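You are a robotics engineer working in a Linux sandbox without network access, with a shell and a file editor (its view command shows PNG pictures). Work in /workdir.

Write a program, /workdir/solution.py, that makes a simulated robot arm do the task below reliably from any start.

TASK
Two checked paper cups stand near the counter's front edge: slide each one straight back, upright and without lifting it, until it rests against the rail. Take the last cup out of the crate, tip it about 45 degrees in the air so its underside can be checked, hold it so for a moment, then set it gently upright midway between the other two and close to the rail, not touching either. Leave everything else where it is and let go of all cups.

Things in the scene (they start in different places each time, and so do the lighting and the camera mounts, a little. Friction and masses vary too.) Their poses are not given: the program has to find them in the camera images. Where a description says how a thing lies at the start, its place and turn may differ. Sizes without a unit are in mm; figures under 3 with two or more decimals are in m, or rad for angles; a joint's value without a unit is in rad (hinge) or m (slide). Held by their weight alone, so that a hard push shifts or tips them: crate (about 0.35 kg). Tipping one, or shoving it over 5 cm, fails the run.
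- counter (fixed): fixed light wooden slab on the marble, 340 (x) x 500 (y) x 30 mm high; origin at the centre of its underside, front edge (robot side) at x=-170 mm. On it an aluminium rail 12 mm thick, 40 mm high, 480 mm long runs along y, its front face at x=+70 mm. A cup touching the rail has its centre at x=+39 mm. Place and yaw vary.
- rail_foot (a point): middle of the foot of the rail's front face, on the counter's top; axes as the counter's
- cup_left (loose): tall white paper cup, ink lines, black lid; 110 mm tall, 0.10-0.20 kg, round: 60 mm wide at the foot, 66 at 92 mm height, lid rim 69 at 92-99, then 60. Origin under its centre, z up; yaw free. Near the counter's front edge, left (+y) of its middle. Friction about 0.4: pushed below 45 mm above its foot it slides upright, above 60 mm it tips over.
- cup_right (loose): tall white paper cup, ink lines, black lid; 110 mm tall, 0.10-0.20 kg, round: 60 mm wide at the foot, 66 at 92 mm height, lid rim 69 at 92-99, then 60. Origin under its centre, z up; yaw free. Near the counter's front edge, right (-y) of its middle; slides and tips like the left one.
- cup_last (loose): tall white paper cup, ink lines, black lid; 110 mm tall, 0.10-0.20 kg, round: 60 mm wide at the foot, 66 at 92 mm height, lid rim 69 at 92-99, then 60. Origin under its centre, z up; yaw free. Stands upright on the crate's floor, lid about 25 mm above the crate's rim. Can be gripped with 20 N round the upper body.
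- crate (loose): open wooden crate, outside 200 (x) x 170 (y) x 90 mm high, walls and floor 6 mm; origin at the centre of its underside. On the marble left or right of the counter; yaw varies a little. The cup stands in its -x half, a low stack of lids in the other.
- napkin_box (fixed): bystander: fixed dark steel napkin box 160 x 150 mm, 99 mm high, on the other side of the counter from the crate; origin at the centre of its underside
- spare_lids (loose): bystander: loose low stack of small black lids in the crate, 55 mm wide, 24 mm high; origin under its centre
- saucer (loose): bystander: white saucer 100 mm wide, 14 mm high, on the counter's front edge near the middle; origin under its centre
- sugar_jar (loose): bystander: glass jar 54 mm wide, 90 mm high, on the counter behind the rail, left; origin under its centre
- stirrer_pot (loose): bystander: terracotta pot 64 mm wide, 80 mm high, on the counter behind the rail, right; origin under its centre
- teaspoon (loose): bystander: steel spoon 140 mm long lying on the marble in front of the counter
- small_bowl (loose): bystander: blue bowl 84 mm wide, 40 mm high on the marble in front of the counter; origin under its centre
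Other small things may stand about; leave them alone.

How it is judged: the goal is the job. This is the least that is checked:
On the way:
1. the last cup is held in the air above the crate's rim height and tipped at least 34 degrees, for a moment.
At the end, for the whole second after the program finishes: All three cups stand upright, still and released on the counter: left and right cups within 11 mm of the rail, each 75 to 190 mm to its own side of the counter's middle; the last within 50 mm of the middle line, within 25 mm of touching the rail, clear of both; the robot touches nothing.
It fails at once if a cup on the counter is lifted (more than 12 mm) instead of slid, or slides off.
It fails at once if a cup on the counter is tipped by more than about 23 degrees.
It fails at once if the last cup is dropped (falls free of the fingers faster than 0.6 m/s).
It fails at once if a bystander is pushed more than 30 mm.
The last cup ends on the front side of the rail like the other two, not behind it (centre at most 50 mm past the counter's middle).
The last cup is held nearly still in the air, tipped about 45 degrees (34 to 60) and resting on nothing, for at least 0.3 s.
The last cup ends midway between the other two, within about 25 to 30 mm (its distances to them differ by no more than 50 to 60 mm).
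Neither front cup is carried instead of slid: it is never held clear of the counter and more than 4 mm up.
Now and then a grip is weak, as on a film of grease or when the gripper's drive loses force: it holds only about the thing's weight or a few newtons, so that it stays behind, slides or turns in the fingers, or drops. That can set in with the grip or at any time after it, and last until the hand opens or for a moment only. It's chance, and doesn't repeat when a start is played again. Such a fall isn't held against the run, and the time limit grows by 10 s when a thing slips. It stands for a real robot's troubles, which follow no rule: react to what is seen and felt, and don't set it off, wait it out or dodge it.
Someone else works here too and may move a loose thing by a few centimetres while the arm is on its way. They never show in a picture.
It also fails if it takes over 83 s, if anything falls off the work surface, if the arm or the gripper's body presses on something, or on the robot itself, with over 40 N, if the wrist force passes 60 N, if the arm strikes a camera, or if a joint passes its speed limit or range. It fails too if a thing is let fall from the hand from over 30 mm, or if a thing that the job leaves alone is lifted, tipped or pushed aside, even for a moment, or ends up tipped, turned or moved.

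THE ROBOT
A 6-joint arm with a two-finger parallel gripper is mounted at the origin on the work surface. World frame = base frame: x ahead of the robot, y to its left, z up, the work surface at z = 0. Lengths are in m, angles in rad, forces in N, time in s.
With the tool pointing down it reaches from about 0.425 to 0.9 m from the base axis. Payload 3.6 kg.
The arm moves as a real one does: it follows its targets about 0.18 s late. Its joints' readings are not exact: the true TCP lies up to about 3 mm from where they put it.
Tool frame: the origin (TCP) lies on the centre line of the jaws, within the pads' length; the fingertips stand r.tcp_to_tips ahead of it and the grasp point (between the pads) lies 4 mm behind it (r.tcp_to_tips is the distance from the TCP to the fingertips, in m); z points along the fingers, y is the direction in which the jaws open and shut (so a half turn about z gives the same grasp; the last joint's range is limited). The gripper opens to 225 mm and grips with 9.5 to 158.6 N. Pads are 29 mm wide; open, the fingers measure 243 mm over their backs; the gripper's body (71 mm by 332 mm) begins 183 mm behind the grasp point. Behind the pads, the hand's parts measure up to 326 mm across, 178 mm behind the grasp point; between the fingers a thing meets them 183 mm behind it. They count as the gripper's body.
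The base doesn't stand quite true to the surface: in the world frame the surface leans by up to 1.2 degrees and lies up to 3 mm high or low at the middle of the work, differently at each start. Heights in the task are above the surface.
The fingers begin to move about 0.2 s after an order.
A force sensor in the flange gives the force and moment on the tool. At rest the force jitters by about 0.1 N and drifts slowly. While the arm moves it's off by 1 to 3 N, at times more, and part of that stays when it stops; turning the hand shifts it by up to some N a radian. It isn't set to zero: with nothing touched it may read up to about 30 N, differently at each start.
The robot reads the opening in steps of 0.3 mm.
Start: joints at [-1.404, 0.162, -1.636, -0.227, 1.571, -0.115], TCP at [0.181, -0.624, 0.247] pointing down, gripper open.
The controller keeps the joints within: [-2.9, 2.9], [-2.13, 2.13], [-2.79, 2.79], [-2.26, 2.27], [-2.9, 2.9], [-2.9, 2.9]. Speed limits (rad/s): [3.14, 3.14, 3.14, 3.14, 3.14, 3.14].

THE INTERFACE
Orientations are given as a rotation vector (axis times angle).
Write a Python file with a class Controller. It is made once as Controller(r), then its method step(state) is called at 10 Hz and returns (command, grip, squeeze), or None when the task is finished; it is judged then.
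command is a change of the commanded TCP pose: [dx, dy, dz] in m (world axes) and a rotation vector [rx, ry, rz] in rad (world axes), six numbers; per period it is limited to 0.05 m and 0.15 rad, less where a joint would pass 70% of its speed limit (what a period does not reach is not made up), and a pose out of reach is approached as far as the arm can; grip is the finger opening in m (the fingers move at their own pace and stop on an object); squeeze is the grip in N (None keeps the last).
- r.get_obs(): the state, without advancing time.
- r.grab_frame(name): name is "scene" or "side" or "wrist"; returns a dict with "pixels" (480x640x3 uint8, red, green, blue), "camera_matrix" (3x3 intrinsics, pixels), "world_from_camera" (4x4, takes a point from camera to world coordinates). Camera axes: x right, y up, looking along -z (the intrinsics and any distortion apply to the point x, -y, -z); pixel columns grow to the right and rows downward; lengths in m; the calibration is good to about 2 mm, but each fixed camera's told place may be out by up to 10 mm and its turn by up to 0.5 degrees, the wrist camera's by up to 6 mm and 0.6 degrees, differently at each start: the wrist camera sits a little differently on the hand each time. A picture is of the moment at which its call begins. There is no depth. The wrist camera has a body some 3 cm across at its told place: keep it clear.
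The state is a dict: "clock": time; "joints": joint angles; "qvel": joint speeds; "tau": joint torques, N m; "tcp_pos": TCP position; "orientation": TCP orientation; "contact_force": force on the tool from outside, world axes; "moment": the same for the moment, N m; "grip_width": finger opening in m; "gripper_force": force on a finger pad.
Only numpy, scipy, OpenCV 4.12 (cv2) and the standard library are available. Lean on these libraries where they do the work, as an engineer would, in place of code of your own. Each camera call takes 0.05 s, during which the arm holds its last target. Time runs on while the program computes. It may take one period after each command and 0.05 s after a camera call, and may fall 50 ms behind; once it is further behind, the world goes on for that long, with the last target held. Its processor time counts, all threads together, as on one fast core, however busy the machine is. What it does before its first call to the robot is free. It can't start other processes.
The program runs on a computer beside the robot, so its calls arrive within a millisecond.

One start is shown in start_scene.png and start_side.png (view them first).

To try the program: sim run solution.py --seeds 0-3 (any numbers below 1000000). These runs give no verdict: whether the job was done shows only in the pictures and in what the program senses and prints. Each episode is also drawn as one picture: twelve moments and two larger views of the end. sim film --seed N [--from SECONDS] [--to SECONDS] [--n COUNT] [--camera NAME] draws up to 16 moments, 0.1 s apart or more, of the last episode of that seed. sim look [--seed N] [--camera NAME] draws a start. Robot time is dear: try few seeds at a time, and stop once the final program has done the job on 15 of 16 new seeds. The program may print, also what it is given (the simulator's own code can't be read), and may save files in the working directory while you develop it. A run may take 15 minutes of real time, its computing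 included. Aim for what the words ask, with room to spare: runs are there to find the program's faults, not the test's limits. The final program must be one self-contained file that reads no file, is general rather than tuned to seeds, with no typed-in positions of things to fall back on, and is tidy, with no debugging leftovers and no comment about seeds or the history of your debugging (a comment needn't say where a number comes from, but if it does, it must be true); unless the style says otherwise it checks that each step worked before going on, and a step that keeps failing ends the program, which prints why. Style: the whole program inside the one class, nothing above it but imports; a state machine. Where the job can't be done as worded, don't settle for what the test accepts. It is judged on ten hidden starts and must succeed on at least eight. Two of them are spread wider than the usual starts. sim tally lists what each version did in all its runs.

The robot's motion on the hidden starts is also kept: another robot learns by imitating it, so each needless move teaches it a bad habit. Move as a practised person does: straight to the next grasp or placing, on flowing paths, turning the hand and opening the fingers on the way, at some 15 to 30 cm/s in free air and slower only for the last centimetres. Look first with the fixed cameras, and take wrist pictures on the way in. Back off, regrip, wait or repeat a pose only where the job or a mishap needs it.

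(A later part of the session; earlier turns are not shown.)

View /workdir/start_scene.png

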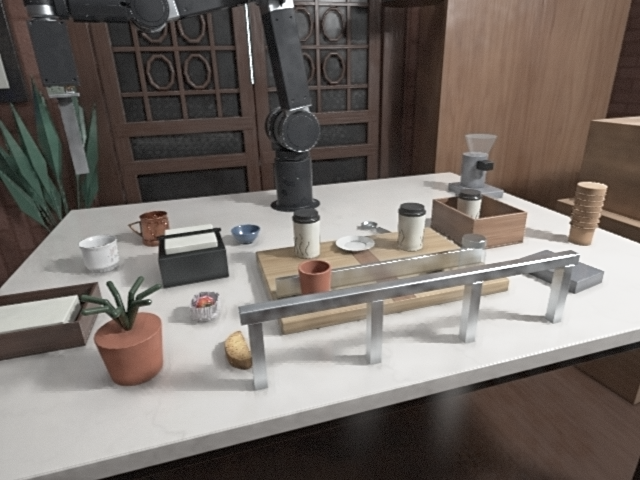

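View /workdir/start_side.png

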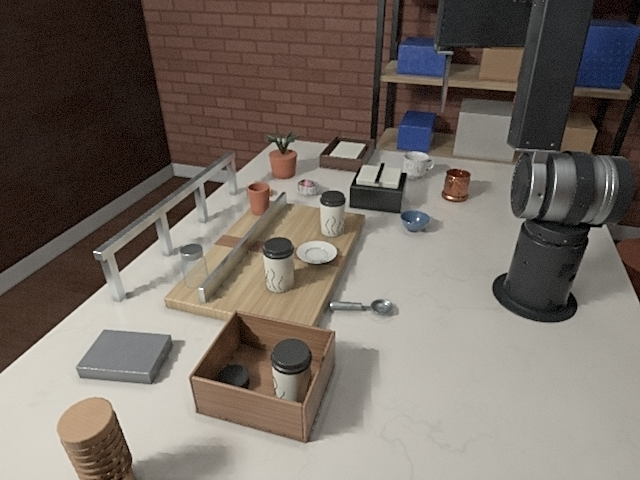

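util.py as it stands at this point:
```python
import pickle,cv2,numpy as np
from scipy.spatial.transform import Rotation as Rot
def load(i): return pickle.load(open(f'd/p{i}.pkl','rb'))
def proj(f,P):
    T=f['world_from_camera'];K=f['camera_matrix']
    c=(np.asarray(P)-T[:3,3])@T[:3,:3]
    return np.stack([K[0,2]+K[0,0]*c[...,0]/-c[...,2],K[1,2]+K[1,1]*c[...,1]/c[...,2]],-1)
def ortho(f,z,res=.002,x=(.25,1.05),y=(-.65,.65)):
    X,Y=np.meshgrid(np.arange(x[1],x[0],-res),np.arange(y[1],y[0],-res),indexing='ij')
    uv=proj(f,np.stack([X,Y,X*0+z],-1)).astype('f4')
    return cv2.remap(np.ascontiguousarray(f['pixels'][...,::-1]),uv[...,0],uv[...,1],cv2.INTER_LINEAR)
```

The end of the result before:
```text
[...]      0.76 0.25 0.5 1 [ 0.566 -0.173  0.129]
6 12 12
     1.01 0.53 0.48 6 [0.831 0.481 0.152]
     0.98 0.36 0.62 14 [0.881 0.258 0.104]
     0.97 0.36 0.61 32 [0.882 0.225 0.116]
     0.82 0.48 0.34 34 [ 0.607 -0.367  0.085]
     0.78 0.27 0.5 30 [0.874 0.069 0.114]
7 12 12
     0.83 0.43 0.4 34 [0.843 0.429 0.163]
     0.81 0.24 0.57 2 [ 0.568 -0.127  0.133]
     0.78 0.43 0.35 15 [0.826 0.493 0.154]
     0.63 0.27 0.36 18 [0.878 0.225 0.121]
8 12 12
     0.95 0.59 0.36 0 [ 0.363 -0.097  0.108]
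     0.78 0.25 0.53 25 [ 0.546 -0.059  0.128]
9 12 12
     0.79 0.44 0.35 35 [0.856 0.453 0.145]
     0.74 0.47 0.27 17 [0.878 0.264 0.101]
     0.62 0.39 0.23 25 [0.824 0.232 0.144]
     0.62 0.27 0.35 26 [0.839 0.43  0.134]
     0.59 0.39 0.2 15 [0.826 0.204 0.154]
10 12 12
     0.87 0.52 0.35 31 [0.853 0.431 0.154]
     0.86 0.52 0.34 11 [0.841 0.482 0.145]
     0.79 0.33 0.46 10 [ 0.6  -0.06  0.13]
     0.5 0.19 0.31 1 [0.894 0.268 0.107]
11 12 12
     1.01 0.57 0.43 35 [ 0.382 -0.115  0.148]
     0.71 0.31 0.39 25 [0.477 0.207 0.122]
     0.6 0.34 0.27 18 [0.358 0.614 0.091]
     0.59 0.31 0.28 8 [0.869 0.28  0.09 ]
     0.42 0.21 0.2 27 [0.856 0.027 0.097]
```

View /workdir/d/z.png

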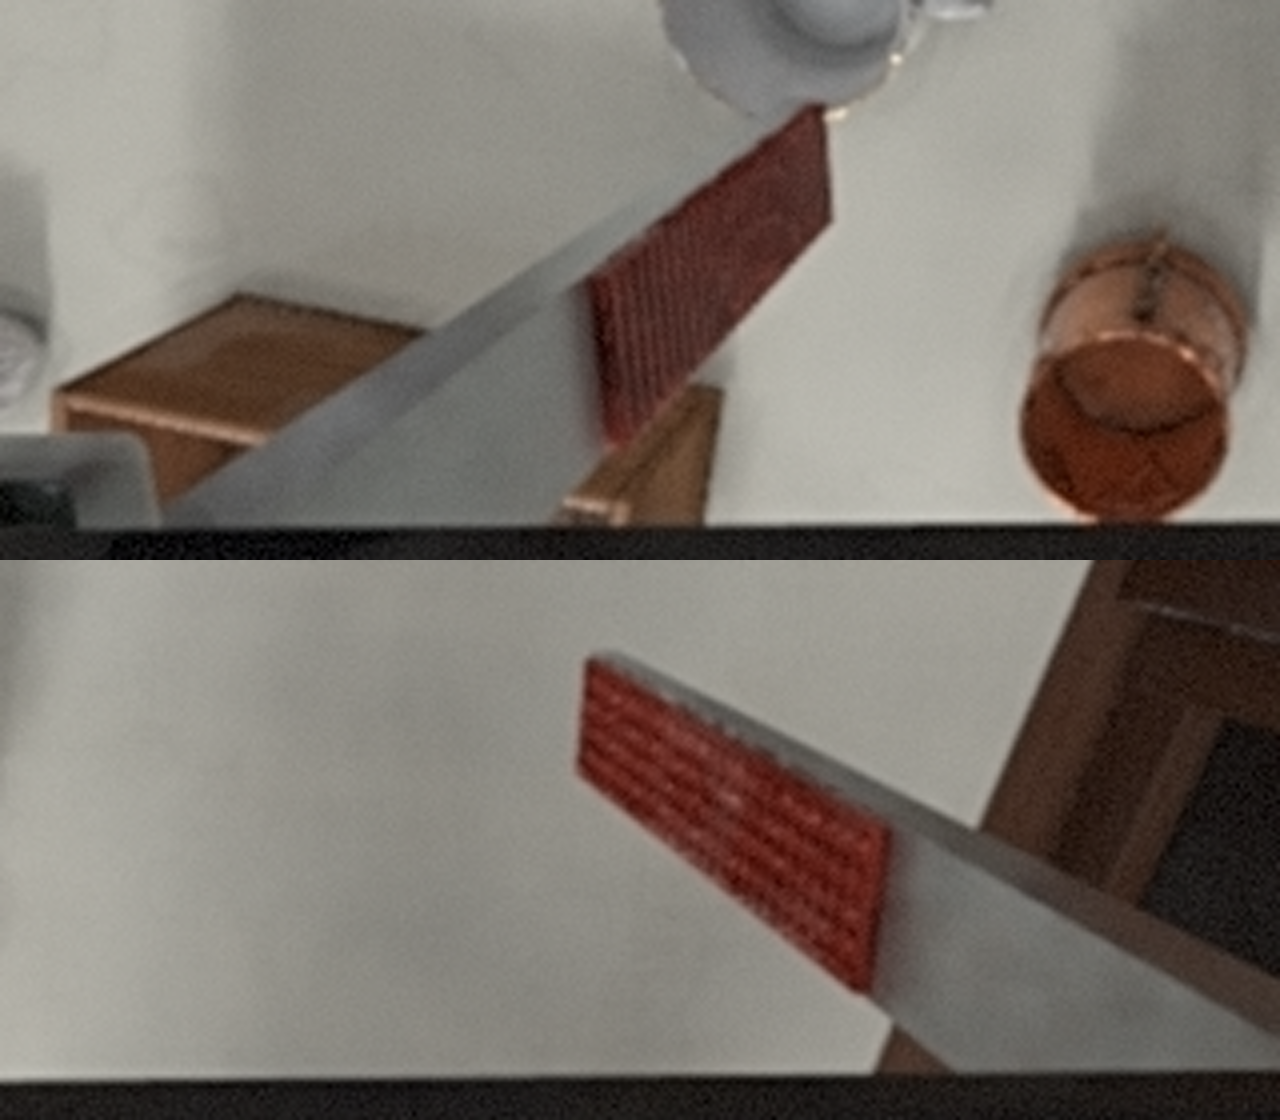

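```bash
cd /workdir; python3 -c "
from util import *
a=[cv2.resize(load(i)[1]['scene']['pixels'][160:280,90:560,::-1],None,fx=2,fy=2,interpolation=cv2.INTER_CUBIC) for i in range(12)]
cv2.imwrite('d/z.png',np.vstack([np.hstack(a[k:k+2]) for k in range(0,12,2)]))
p=load(0)[1]['scene']['pixels'];print(p[192:232:2,309]); print(p[300,400],p[240,340])
"
```

View /workdir/d/z.png

```text
[[ 82  83  83]
 [ 85  86  85]
 [101 101 100]
 [ 82  82  81]
 [ 84  84  83]
 [ 87  87  85]
 [ 72  71  70]
 [ 58  57  55]
 [ 70  68  66]
 [ 66  63  59]
 [124 119 114]
 [131 124 118]
 [131 123 117]
 [133 125 118]
 [134 126 119]
 [133 125 117]
 [133 124 117]
 [135 126 118]
 [137 127 119]
 [138 128 119]]
[117 115 109] [168 145 130]
```

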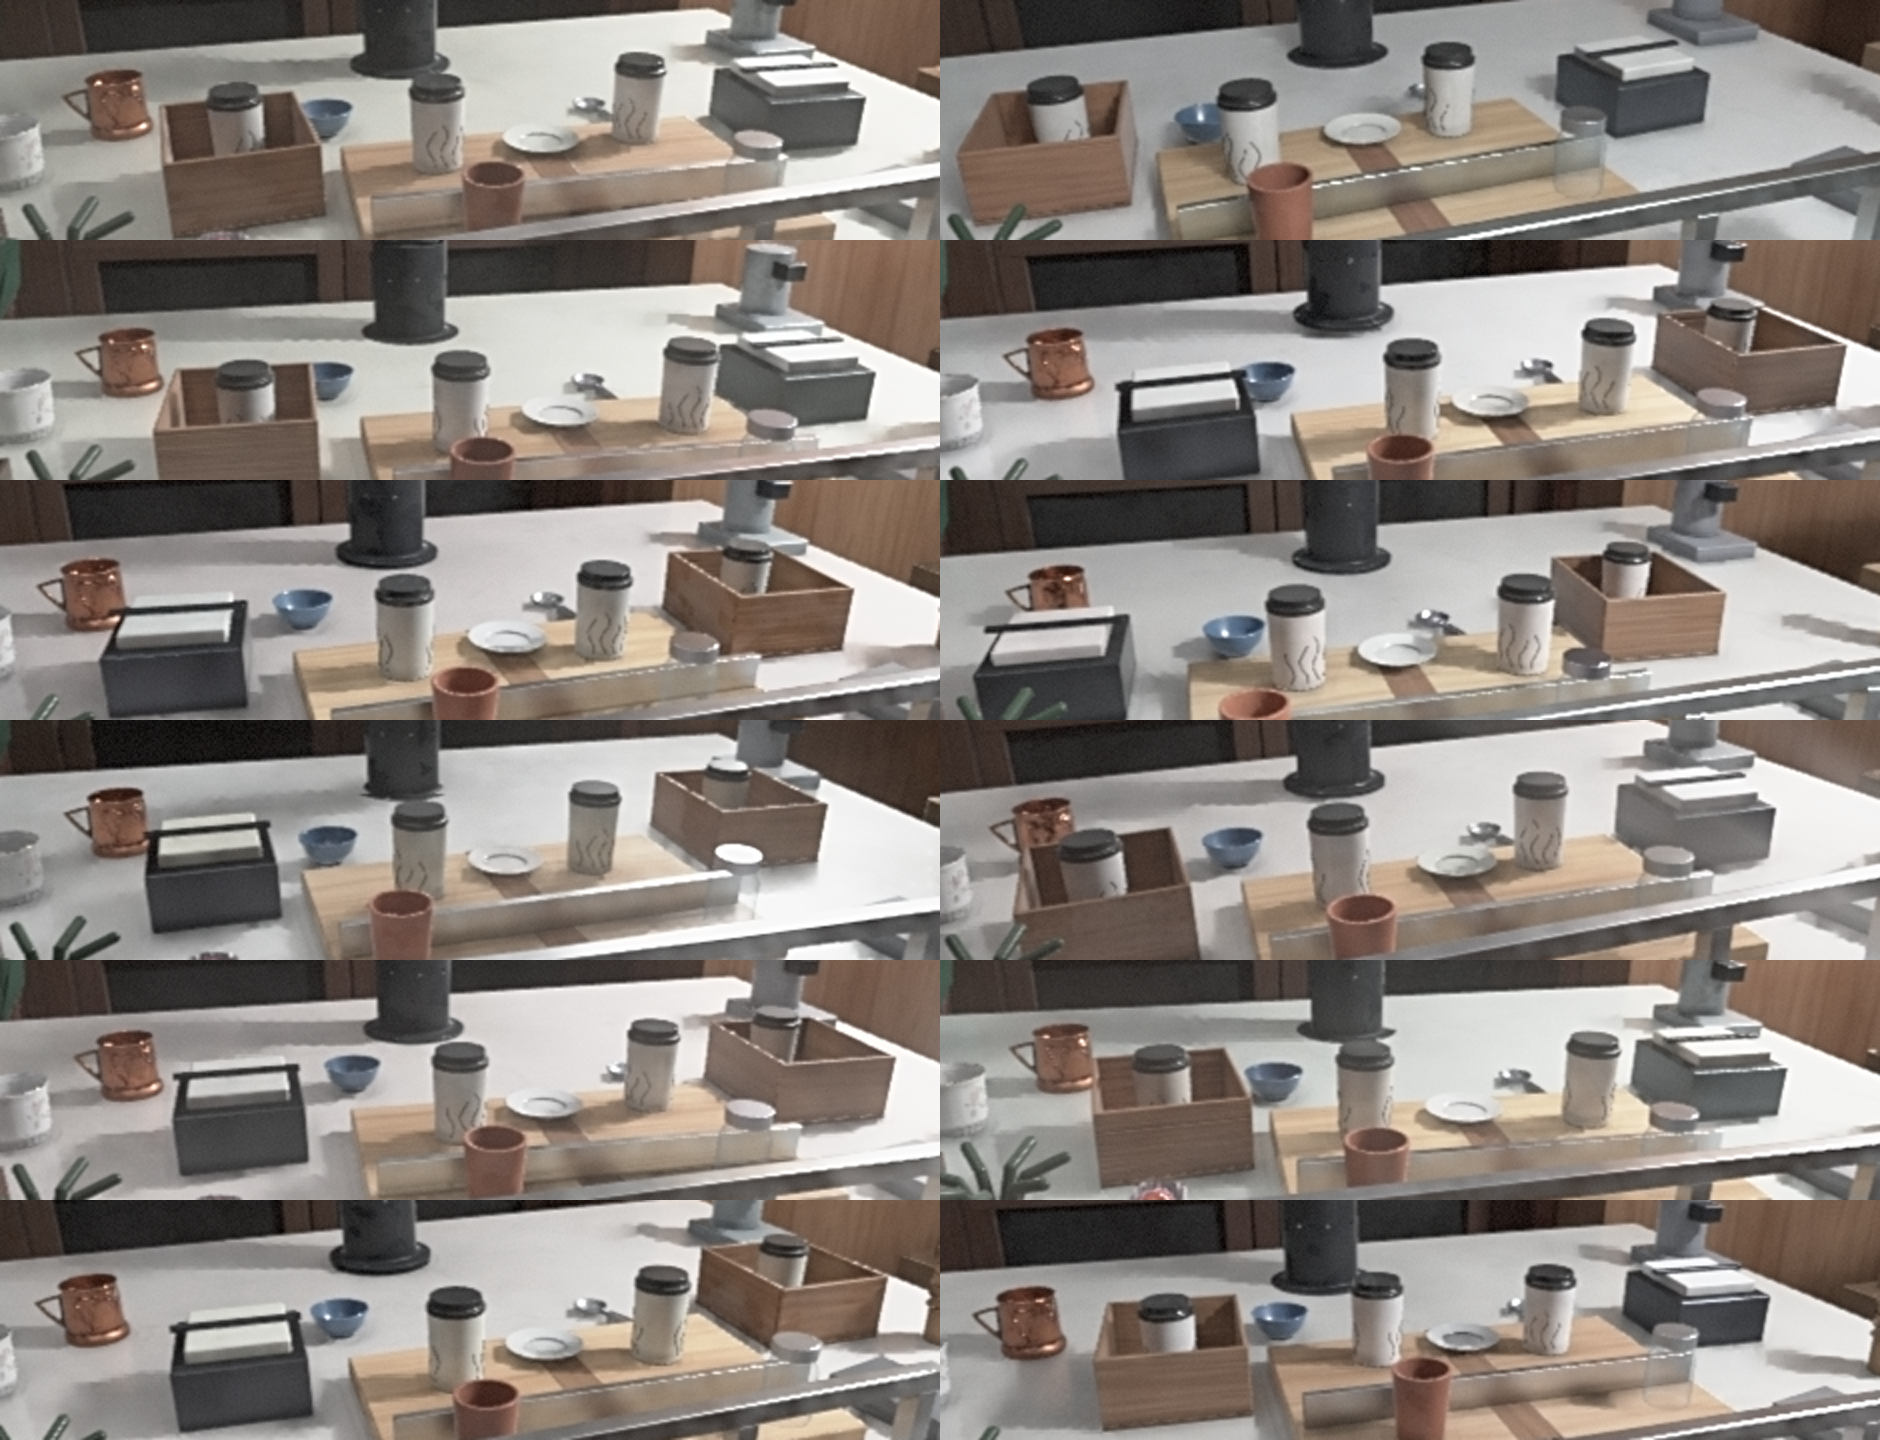

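```bash
cd /workdir; cat > head.py <<'E'
import cv2
import numpy as np
from scipy.optimize import least_squares
from scipy.spatial.transform import Rotation


class Controller:
    """Slides two cups back to the rail, then checks a third and sets it between them."""

    # Scene, in metres
    COUNTER = (0.340, 0.500, 0.030)
    CRATE = (0.200, 0.170, 0.090)
    WALL = 0.006
    AT_RAIL = 0.039             # counter x of a cup that touches the rail
    CUP_HEIGHT = 0.110
    LID = ((0.0345, 0.092), (0.0345, 0.099), (0.030, 0.110))    # rings: radius, height
    # Hand, in metres
    PAD_WIDTH = 0.029
    PAD_LENGTH = 0.100
    FINGER = 0.009
    BODY = (0.071, 0.332, 0.187)    # thickness, width, distance behind the TCP

E
cat > vision.py <<'E'
    # ------------------------------------------------------------------ vision

    @staticmethod
    def project(view, points):
        pose, k = view["pose"], view["k"]
        p = (points - pose[:3, 3]) @ pose[:3, :3]
        depth = np.maximum(-p[..., 2], 1e-3)
        return np.stack([k[0, 2] + k[0, 0] * p[..., 0] / depth,
                         k[1, 2] - k[1, 1] * p[..., 1] / depth], -1)

    @staticmethod
    def sample(image, uv):
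        return cv2.remap(image, uv.astype(np.float32), None, cv2.INTER_LINEAR)

    @staticmethod
    def turn(yaw):
        return Rotation.from_rotvec([0.0, 0.0, yaw])

    def make_view(self, frame, width=None, tool=None):
        """A picture with its colour cues, and for the wrist a mask of what the hand leaves free."""
        rgb = cv2.GaussianBlur(frame["pixels"], (0, 0), 0.8).astype(np.float32)
        red, green, blue = cv2.split(rgb)
        high, low = cv2.max(cv2.max(red, green), blue), cv2.min(cv2.min(red, green), blue)
        view = {"k": frame["camera_matrix"], "pose": frame["world_from_camera"], "rgb": rgb,
                "free": np.ones(red.shape, np.float32)}
        white = np.percentile(low[::8, ::8], 85)
        grey = np.clip((0.34 - (high - low) / (high + 10)) / 0.14, 0, 1)
        dark = np.clip((0.66 - high / white) / 0.2, 0, 1)
        view["lid"] = grey * dark
        view["paper"] = grey * (1 - dark)
        view["wood"] = np.clip((red - blue) / (red + 10) / 0.25, 0, 1)
        if tool is not None:
            view["pose"] = tool @ self.mount
            self.mask_hand(view, width)
        return view

    def mask_hand(self, view, width):
        hand = {"k": view["k"], "pose": self.mount}
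        thick, wide, back = self.BODY
        half = self.PAD_WIDTH / 2 + 0.002
        boxes = [((-thick / 2, thick / 2 + 0.002), (-wide, wide), (-back - 0.002, -back))]
        boxes += [((-half, half), (s * (width / 2 - 0.002), s * (width / 2 + self.FINGER + 0.003)),
                   (-back, self.tips + 0.002)) for s in (-1, 1)]
        for box in boxes:
            corners = np.stack(np.meshgrid(*box), -1).reshape(-1, 3)
            hull = cv2.convexHull(self.project(hand, corners).astype(np.int32))
            cv2.fillConvexPoly(view["free"], hull, 0.0)

    def plan_view(self, view, cue, centre, half, cell, yaw=0.0):
        """A cue seen from above on the level plane through centre: values, visibility, points."""
        x, y = (np.arange(-round(h / cell), round(h / cell) + 1) * cell for h in half)
        grid = np.stack(np.meshgrid(x, y, [0.0], indexing="ij"), -1)[:, :, 0]
        points = centre + grid @ self.turn(yaw).as_matrix().T
        uv = self.project(view, points)
        return self.sample(view[cue], uv), self.sample(view["free"], uv), points

    @staticmethod
    def mean_under(values, seen, stencil):
        """Mean of the visible values under a stencil, for every place of the stencil."""
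        stencil = stencil.astype(np.float32) / max(stencil.sum(), 1)
        total, share = (cv2.filter2D(a, -1, stencil, borderType=cv2.BORDER_CONSTANT)
                        for a in (values * seen, seen))
        return total / np.maximum(share, 0.35)

    def fit_outline(self, view, image, model, start, spread, reaches):
        """Fits model(params) -> (edge pixels, outward normals) to where image falls off outwards.

        Returns the parameters and the share of the outline that was found on an edge.
        """
        params = np.array(start, float)
        for reach in reaches:
            uv, normal = model(params)
            steps = np.arange(-reach - 1, reach + 1.1, 0.5)
            rays = uv[:, None] + steps[:, None] * normal[:, None]
            profile = self.sample(image, rays)
            fall = profile[:, :-4] - profile[:, 4:]
            fall = np.linalg.norm(fall, axis=2) if fall.ndim == 3 else fall
            fall = fall * (self.sample(view["free"], rays)[:, 2:-2] > 0.99)
            best = (fall * (1 - 0.4 * (steps[2:-2] / reach) ** 2)).argmax(1)
            near = np.abs(np.arange(fall.shape[1]) - best[:, None]) <= 3
            mass = np.clip(fall, 0, None) ** 2 * near
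            offset = mass @ steps[2:-2] / (mass.sum(1) + 1e-9)
            edge = uv + offset[:, None] * normal
            seen = self.sample(view["free"], edge[:, None] + np.array([-2, 2])[:, None]
                               * normal[:, None]).min(1) > 0.99
            found = seen & (fall.max(1) > 0.08)

            def misfit(p):
                gaps = ((model(p * spread)[0] - edge) * normal).sum(1)[found]
                return np.r_[gaps, p - start / spread]

            params = spread * least_squares(misfit, params / spread, loss="cauchy",
                                            f_scale=max(1.0, reach / 5), max_nfev=6).x
        gaps = ((model(params)[0] - edge) * normal).sum(1)
        return params, np.mean(found & (np.abs(gaps) < 1.5))

    def polygon_edges(self, view, corners, count):
        """Pixels along the sides of a convex polygon, and their outward normals."""
        a = self.project(view, corners)
        side = np.roll(a, -1, 0) - a
        normal = side[:, ::-1] * [1, -1] / np.linalg.norm(side, axis=1, keepdims=True)
        normal *= np.sign((normal * (a - a.mean(0))).sum(1, keepdims=True))
        along = np.linspace(0.1, 0.9, count)[:, None, None]
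        return (a + along * side).reshape(-1, 2), np.tile(normal, (count, 1))

    def calibrate_wrist(self, frame, width, tool):
        """Corrects the wrist camera's told place on the hand by the outline of the red pads."""
        view = self.make_view(frame)
        red, green, blue = cv2.split(view["rgb"])
        redness = np.clip((red - green - np.abs(green - blue)) / (red + 10) / 0.4, 0, 1)
        told = np.linalg.inv(tool) @ frame["world_from_camera"]
        half, root = self.PAD_WIDTH / 2, self.tips - self.PAD_LENGTH
        pads = [np.array([[half, y, self.tips], [-half, y, self.tips], [-half, y, root], [half, y, root]])
                for y in (-width / 2, width / 2)]

        def mount(p):
            pose = told.copy()
            pose[:3, :3] = Rotation.from_rotvec(p[3:]).as_matrix() @ told[:3, :3]
            pose[:3, 3] += p[:3]
            return pose

        def model(p):
            edges = [self.polygon_edges({"k": view["k"], "pose": mount(p)}, pad, 10) for pad in pads]
            return [np.vstack(part) for part in zip(*edges)]

        spread = np.array([0.003] * 3 + [0.005] * 3)
        params, share = self.fit_outline(view, redness, model, np.zeros(6), spread, (14, 6, 3))
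        self.dbg = (params, share, model)
        return mount(params) if share > 0.5 else told

    def find_slab(self, view, size, centre, half, yaws, cell=0.008):
        """Best place of a wooden rectangle on the marble: [x, y, z, yaw] and its score."""
        x, y = (np.abs(np.arange(-round(s / 2 / cell) - 3, round(s / 2 / cell) + 4)) * cell - s / 2
                for s in size[:2])
        outside = np.maximum(x[:, None], y[None])
        best = (None, -np.inf)
        for yaw in yaws:
            wood, seen, points = self.plan_view(view, "wood", centre, half, cell, yaw)
            score = (self.mean_under(wood, seen, (outside < 0) & (outside > -0.03))
                     - self.mean_under(wood, seen, outside > 0))
            at = np.unravel_index(score.argmax(), score.shape)
            if score[at] > best[1]:
                best = (np.r_[points[at], yaw], score[at])
        return best

    def fit_slab(self, view, size, start, reaches):
        """Refines the pose [x, y, z, yaw] of a wooden rectangle's top by its outline."""
        flat = np.array([[1, 1, 0], [1, -1, 0], [-1, -1, 0], [-1, 1, 0]]) * np.array(size) / 2

        def model(p):
            return self.polygon_edges(view, p[:3] + self.turn(p[3]).apply(flat), 24)

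        return self.fit_outline(view, view["wood"], model, start,
                                np.array([0.02, 0.02, 0.004, 0.05]), reaches)

    def find_cup(self, view, guess, half, yaw=0.0, cell=0.003):
        """Best place of an upright cup's foot within half (x, y) of guess, and its score."""
        eye, level = view["pose"][:3, 3], guess + [0, 0, 0.1]
        angle = np.linspace(0, 2 * np.pi, 24, endpoint=False)
        circle = np.c_[np.cos(angle), np.sin(angle), 0 * angle]
        size = round(0.075 / cell)

        def shadow(rings):
            points = np.vstack([guess + r * circle + [0, 0, h] for r, h in rings])
            points = eye + (points - eye) * (level[2] - eye[2]) / (points[:, 2:] - eye[2])
            cells = self.turn(-yaw).apply(points - level)[:, 1::-1] / cell + size
            stencil = np.zeros((2 * size + 1,) * 2, np.uint8)
            hull = cv2.convexHull(np.round(cells * 16).astype(np.int32))
            return cv2.fillConvexPoly(stencil, hull, 1, shift=4) > 0

        lid = shadow([(r - cell / 2, h) for r, h in self.LID])
        around = shadow([(r + 0.01, h) for r, h in self.LID]) & ~lid
        wall = shadow([(0.030, 0.092), (0.030, 0.070)]) & ~lid
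        margin = np.add(half, size * cell)
        dark, seen, points = self.plan_view(view, "lid", level, margin, cell, yaw)
        score = self.mean_under(dark, seen, lid) - self.mean_under(dark, seen, around)
        if wall.sum() > 0.3 * lid.sum():
            paper = self.plan_view(view, "paper", level, margin, cell, yaw)[0]
            score *= 0.5 + 0.5 * self.mean_under(paper, seen, wall)
        score, points = score[size:-size, size:-size], points[size:-size, size:-size]
        at = np.unravel_index(score.argmax(), score.shape)
        return points[at] - [0, 0, 0.1], score[at]

    def fit_cup(self, view, start, axes=np.eye(3), spread=(0.02, 0.02, 0.004), reaches=(6, 3)):
        """Refines the place of a cup's foot by the outline of its lid; axes holds the cup's turn."""
        angle = np.linspace(0, 2 * np.pi, 60, endpoint=False)
        radial, along = (np.c_[np.cos(a), np.sin(a), 0 * a] @ axes.T for a in (angle, angle + 0.01))
        rings = np.array([r * radial + h * axes[:, 2] for r, h in self.LID])
        tangent = (self.project(view, start + rings[1] + 0.03 * (along - radial))
                   - self.project(view, start + rings[1]))
        normal = tangent[:, ::-1] * [-1, 1] / np.linalg.norm(tangent, axis=1, keepdims=True)
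        outermost = (self.project(view, start + rings) * normal).sum(2).argmax(0)
        outline = rings[outermost, np.arange(len(angle))]
        shade = -np.log(view["rgb"][..., 0] + 20)
        return self.fit_outline(view, shade, lambda p: (self.project(view, p + outline), normal),
                                start, np.array(spread), reaches)
E
cat head.py vision.py > v.py; cat > t2.py <<'E'
from util import *
import time
from v import Controller as C
c=C(); c.tips=.008
ims=[];np.set_printoptions(suppress=True,precision=4,linewidth=150)
for i in range(12):
    st,F=load(i); t=time.process_time()
    tool=np.eye(4);tool[:3,:3]=Rot.from_rotvec(st['orientation']).as_matrix();tool[:3,3]=st['tcp_pos']
    c.mount=c.calibrate_wrist(F['wrist'],st['grip_width'],tool); t1=time.process_time()-t
    print(i,'cal',c.dbg[0]*1e3,c.dbg[1],round(t1,3))
    v=c.make_view(F['side'])
    k,s=c.find_slab(v,c.COUNTER,np.array([.62,0,.03]),(.45,.6),np.radians(np.arange(-18,19,3)))
    im=np.ascontiguousarray(F['side']['pixels'][...,::-1])
    flat=np.array([[1,1,0],[1,-1,0],[-1,-1,0],[-1,1,0]])*np.array(c.COUNTER)/2
    cv2.polylines(im,[c.project(v,k[:3]+c.turn(k[3]).apply(flat)).astype('i4')],True,(0,255,0))
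    print('   ',k,s)
    for g,h in [((-.07,-.145,0),(.11,.1)),((-.07,.145,0),(.11,.1)),((-.1,-.43,-.024),(.16,.14)),((-.1,.43,-.024),(.16,.14))]:
        p,s=c.find_cup(v,k[:3]+c.turn(k[3]).apply(g),h,k[3])
        print('      ',p,c.turn(-k[3]).apply(p-k[:3]),round(s,2))
        cv2.circle(im,tuple(c.project(v,p+[0,0,.105]).astype(int).tolist()),3,(0,0,255),-1)
    print(time.process_time()-t)
    w=np.ascontiguousarray(F['wrist']['pixels'][...,::-1]);wv=c.make_view(F['wrist'],st['grip_width'],tool)
    for u in c.dbg[2](c.dbg[0])[0]: w[int(round(u[1])),int(round(u[0]))]=(0,255,0)
    cs,_=cv2.findContours((wv['free']<.5).astype('u1'),cv2.RETR_LIST,cv2.CHAIN_APPROX_NONE);cv2.drawContours(w,cs,-1,(255,0,0))
    ims.append(np.vstack([im[130:430],w[220:400]]))
cv2.imwrite('d/z.png',np.vstack([np.hstack(ims[k:k+3]) for k in range(0,12,3)]))
E
python3 t2.py
```

View /workdir/d/z.png

```text
0 cal [ 1.5869 -0.993   8.6768 -0.2068  0.458   5.3364] 0.825 0.076
    [ 0.6006  0.0891  0.03   -0.0524] 0.49985585
       [ 0.5198 -0.0578  0.03  ] [-0.073 -0.151  0.   ] 0.8
       [0.507  0.2122 0.03  ] [-0.1    0.118  0.   ] 0.81
       [ 0.412  -0.2805  0.006 ] [-0.169 -0.379 -0.024] 0.74
       [0.4891 0.5586 0.006 ] [-0.136  0.463 -0.024] 0.38
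0.27505750400000006
1 cal [ 0.5108  2.5563  8.0549 -6.3238  0.7761  5.0355] 0.875 0.063
    [ 0.5582 -0.0433  0.03    0.0524] 0.55436754
       [ 0.5178 -0.2086  0.03  ] [-0.049 -0.163  0.   ] 0.68
       [0.4652 0.049  0.03  ] [-0.088  0.097  0.   ] 0.82
       [ 0.3495 -0.4368  0.006 ] [-0.229 -0.382 -0.024] 0.76
       [0.4502 0.4507 0.006 ] [-0.082  0.499 -0.024] 0.48
0.2522466750000001
2 cal [-3.0413 -0.3603  2.5692 -1.2091 -0.0085  6.4437] 0.975 0.053
    [ 0.6334  0.1034  0.03   -0.0524] 0.511171
       [ 0.5791 -0.0539  0.03  ] [-0.046 -0.16   0.   ] 0.81
       [0.5853 0.2361 0.03  ] [-0.055  0.13   0.   ] 0.82
       [ 0.4884 -0.2955  0.006 ] [-0.124 -0.406 -0.024] 0.72
       [0.4046 0.4559 0.006 ] [-0.247  0.34  -0.024] 0.31
0.2707929809999998
3 cal [-1.8853 -0.0023  9.8782 -0.2867 -0.2869  2.8449] 0.775 0.034
    [0.628 0.096 0.03  0.   ] 0.4649403
       [ 0.561 -0.043  0.03 ] [-0.067 -0.139  0.   ] 0.88
       [0.552 0.217 0.03 ] [-0.076  0.121  0.   ] 0.84
       [ 0.507 -0.463  0.006] [-0.121 -0.559 -0.024] 0.33
       [0.444 0.484 0.006] [-0.184  0.388 -0.024] 0.9
0.23203273100000033
4 cal [ 2.6318 -2.4858  6.6736 -1.699  -0.962  -2.5882] 0.8625 0.034
    [0.62  0.064 0.03  0.   ] 0.44098192
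       [ 0.55  -0.084  0.03 ] [-0.07  -0.148  0.   ] 0.83
       [0.562 0.152 0.03 ] [-0.058  0.088  0.   ] 0.85
       [ 0.505 -0.429  0.006] [-0.115 -0.493 -0.024] 0.3
       [0.457 0.428 0.006] [-0.163  0.364 -0.024] 0.88
0.201439331
5 cal [-6.0329 -1.8538  5.2189  0.5557 -0.6572  0.0512] 0.7625 0.048
    [ 0.6347 -0.0248  0.03   -0.0524] 0.5098171
       [ 0.5545 -0.1598  0.03  ] [-0.073 -0.139  0.   ] 0.81
       [0.598  0.0953 0.03  ] [-0.043  0.118  0.   ] 0.77
       [ 0.3791 -0.3549  0.006 ] [-0.238 -0.343 -0.024] 0.25
       [0.4268 0.3266 0.006 ] [-0.226  0.34  -0.024] 0.84
0.23855695300000024
6 cal [-0.3491 -1.3349 11.5748  0.8205 -0.5445  5.6039] 0.8 0.049
    [0.5771 0.0538 0.03   0.0524] 0.5164742
       [ 0.5359 -0.0965  0.03  ] [-0.049 -0.148  0.   ] 0.87
       [0.5084 0.1414 0.03  ] [-0.064  0.091  0.   ] 0.87
       [ 0.6071 -0.3662  0.006 ] [ 0.008 -0.421 -0.024] 0.34
       [0.3795 0.423  0.006 ] [-0.178  0.379 -0.024] 0.88
0.2379528160000004
7 cal [-0.9238  0.3927  8.9811 -3.5378 -0.1496  5.3561] 0.75 0.053
    [ 0.6301  0.0395  0.03   -0.0524] 0.5095029
       [ 0.5635 -0.1232  0.03  ] [-0.058 -0.166  0.   ] 0.83
       [0.538  0.1355 0.03  ] [-0.097  0.091  0.   ] 0.85
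       [ 0.4751 -0.3769  0.006 ] [-0.133 -0.424 -0.024] 0.63
       [0.5057 0.4947 0.006 ] [-0.148  0.448 -0.024] 0.46
0.24204708299999966
8 cal [-0.2427  0.6465  8.6834 -0.7596  0.0163 -3.9534] 0.8375 0.05
    [ 0.5922  0.0816  0.03   -0.0524] 0.40658498
       [ 0.5382 -0.0698  0.03  ] [-0.046 -0.154  0.   ] 0.88
       [0.5014 0.2015 0.03  ] [-0.097  0.115  0.   ] 0.85
       [ 0.5044 -0.4856  0.006 ] [-0.058 -0.571 -0.024] 0.3
       [0.4091 0.4467 0.006 ] [-0.202  0.355 -0.024] 0.86
0.24016468000000035
9 cal [ 1.1136  3.6095  3.9376 -1.604   1.2576  5.0676] 0.8875 0.06
    [ 0.6162  0.0803  0.03   -0.0524] 0.52436125
       [ 0.5557 -0.0797  0.03  ] [-0.052 -0.163  0.   ] 0.77
       [0.5704 0.2009 0.03  ] [-0.052  0.118  0.   ] 0.7
       [ 0.4478 -0.3054  0.006 ] [-0.148 -0.394 -0.024] 0.78
       [0.5075 0.5466 0.006 ] [-0.133  0.46  -0.024] 0.15
0.263589278
10 cal [ 2.3694 -2.9921  5.0974  1.3344  0.8814 -0.7104] 0.875 0.074
    [0.644 0.112 0.03  0.   ] 0.42647225
       [ 0.592 -0.042  0.03 ] [-0.052 -0.154  0.   ] 0.81
       [0.598 0.221 0.03 ] [-0.046  0.109  0.   ] 0.71
       [ 0.52  -0.459  0.006] [-0.124 -0.571 -0.024] 0.28
       [0.463 0.506 0.006] [-0.181  0.394 -0.024] 0.82
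0.25739363899999956
11 cal [-2.1645 -3.2789  8.6104 -0.7414 -2.3716  0.4657] 0.9 0.052
    [0.524 0.136 0.03  0.   ] 0.48152685
       [0.445 0.012 0.03 ] [-0.079 -0.124  0.   ] 0.74
       [0.469 0.236 0.03 ] [-0.055  0.1    0.   ] 0.74
       [ 0.388 -0.24   0.006] [-0.136 -0.376 -0.024] 0.72
       [0.325 0.608 0.006] [-0.199  0.472 -0.024] 0.42
0.24464747200000048
```

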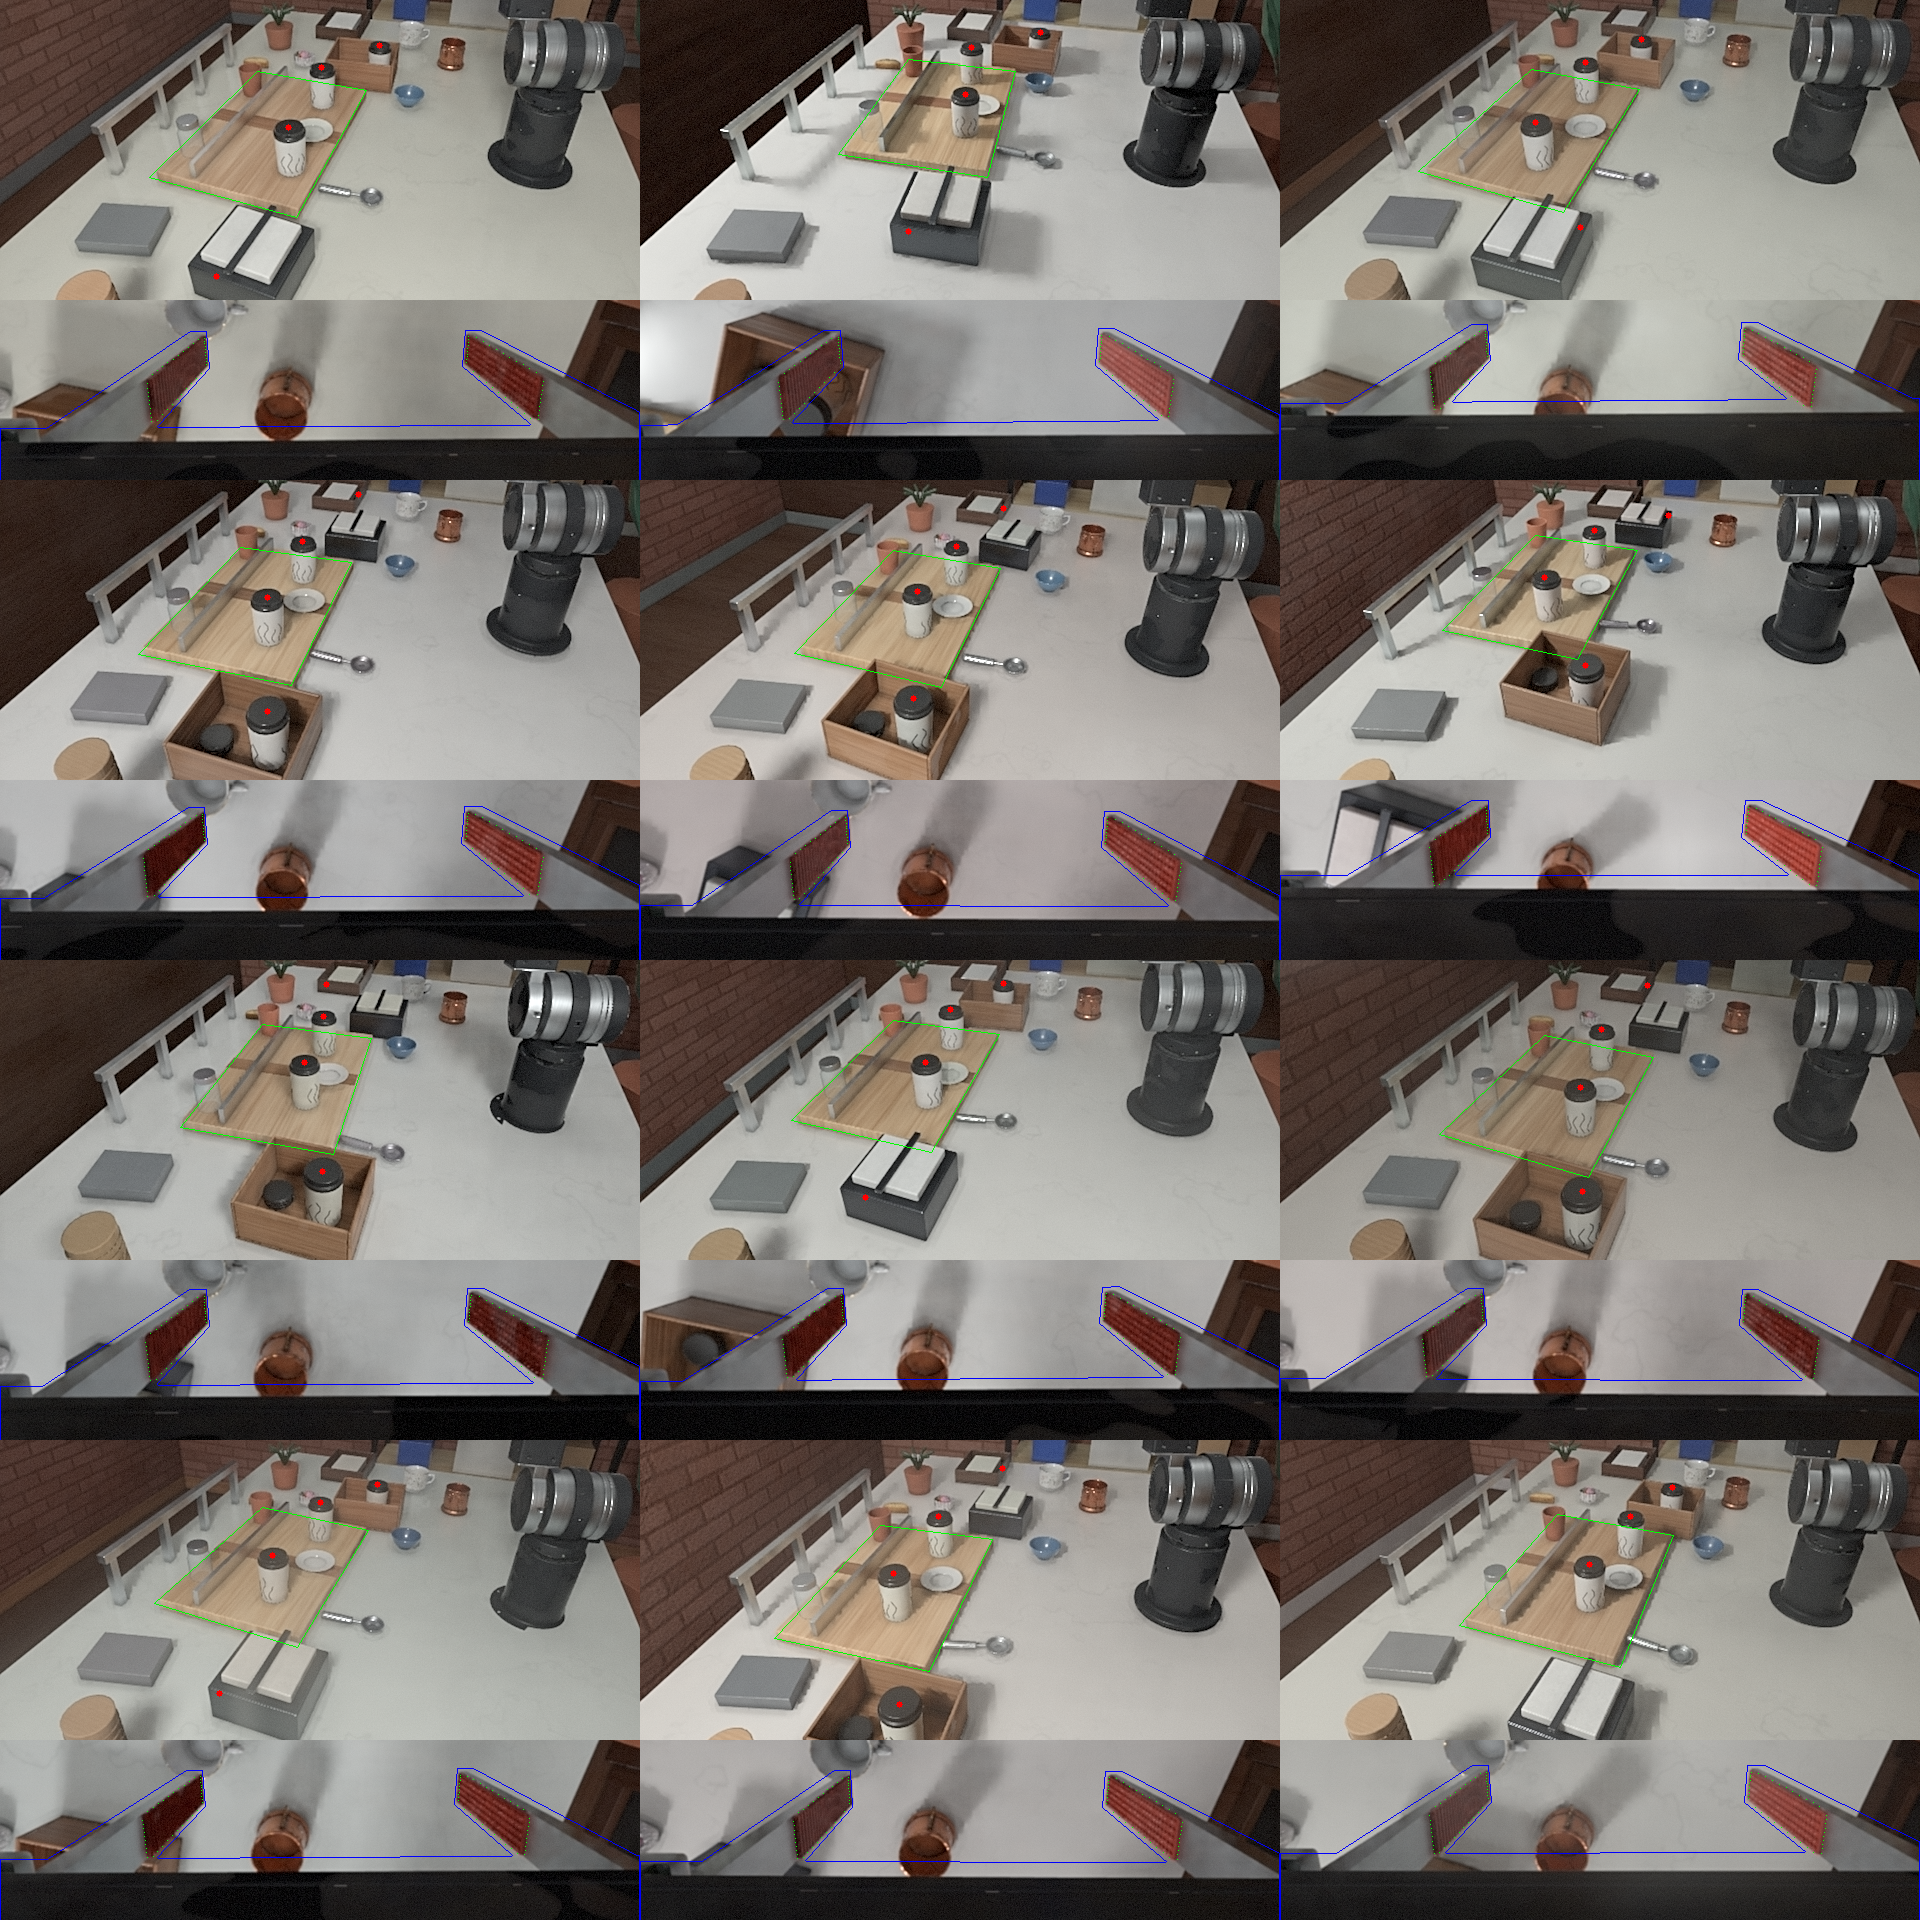

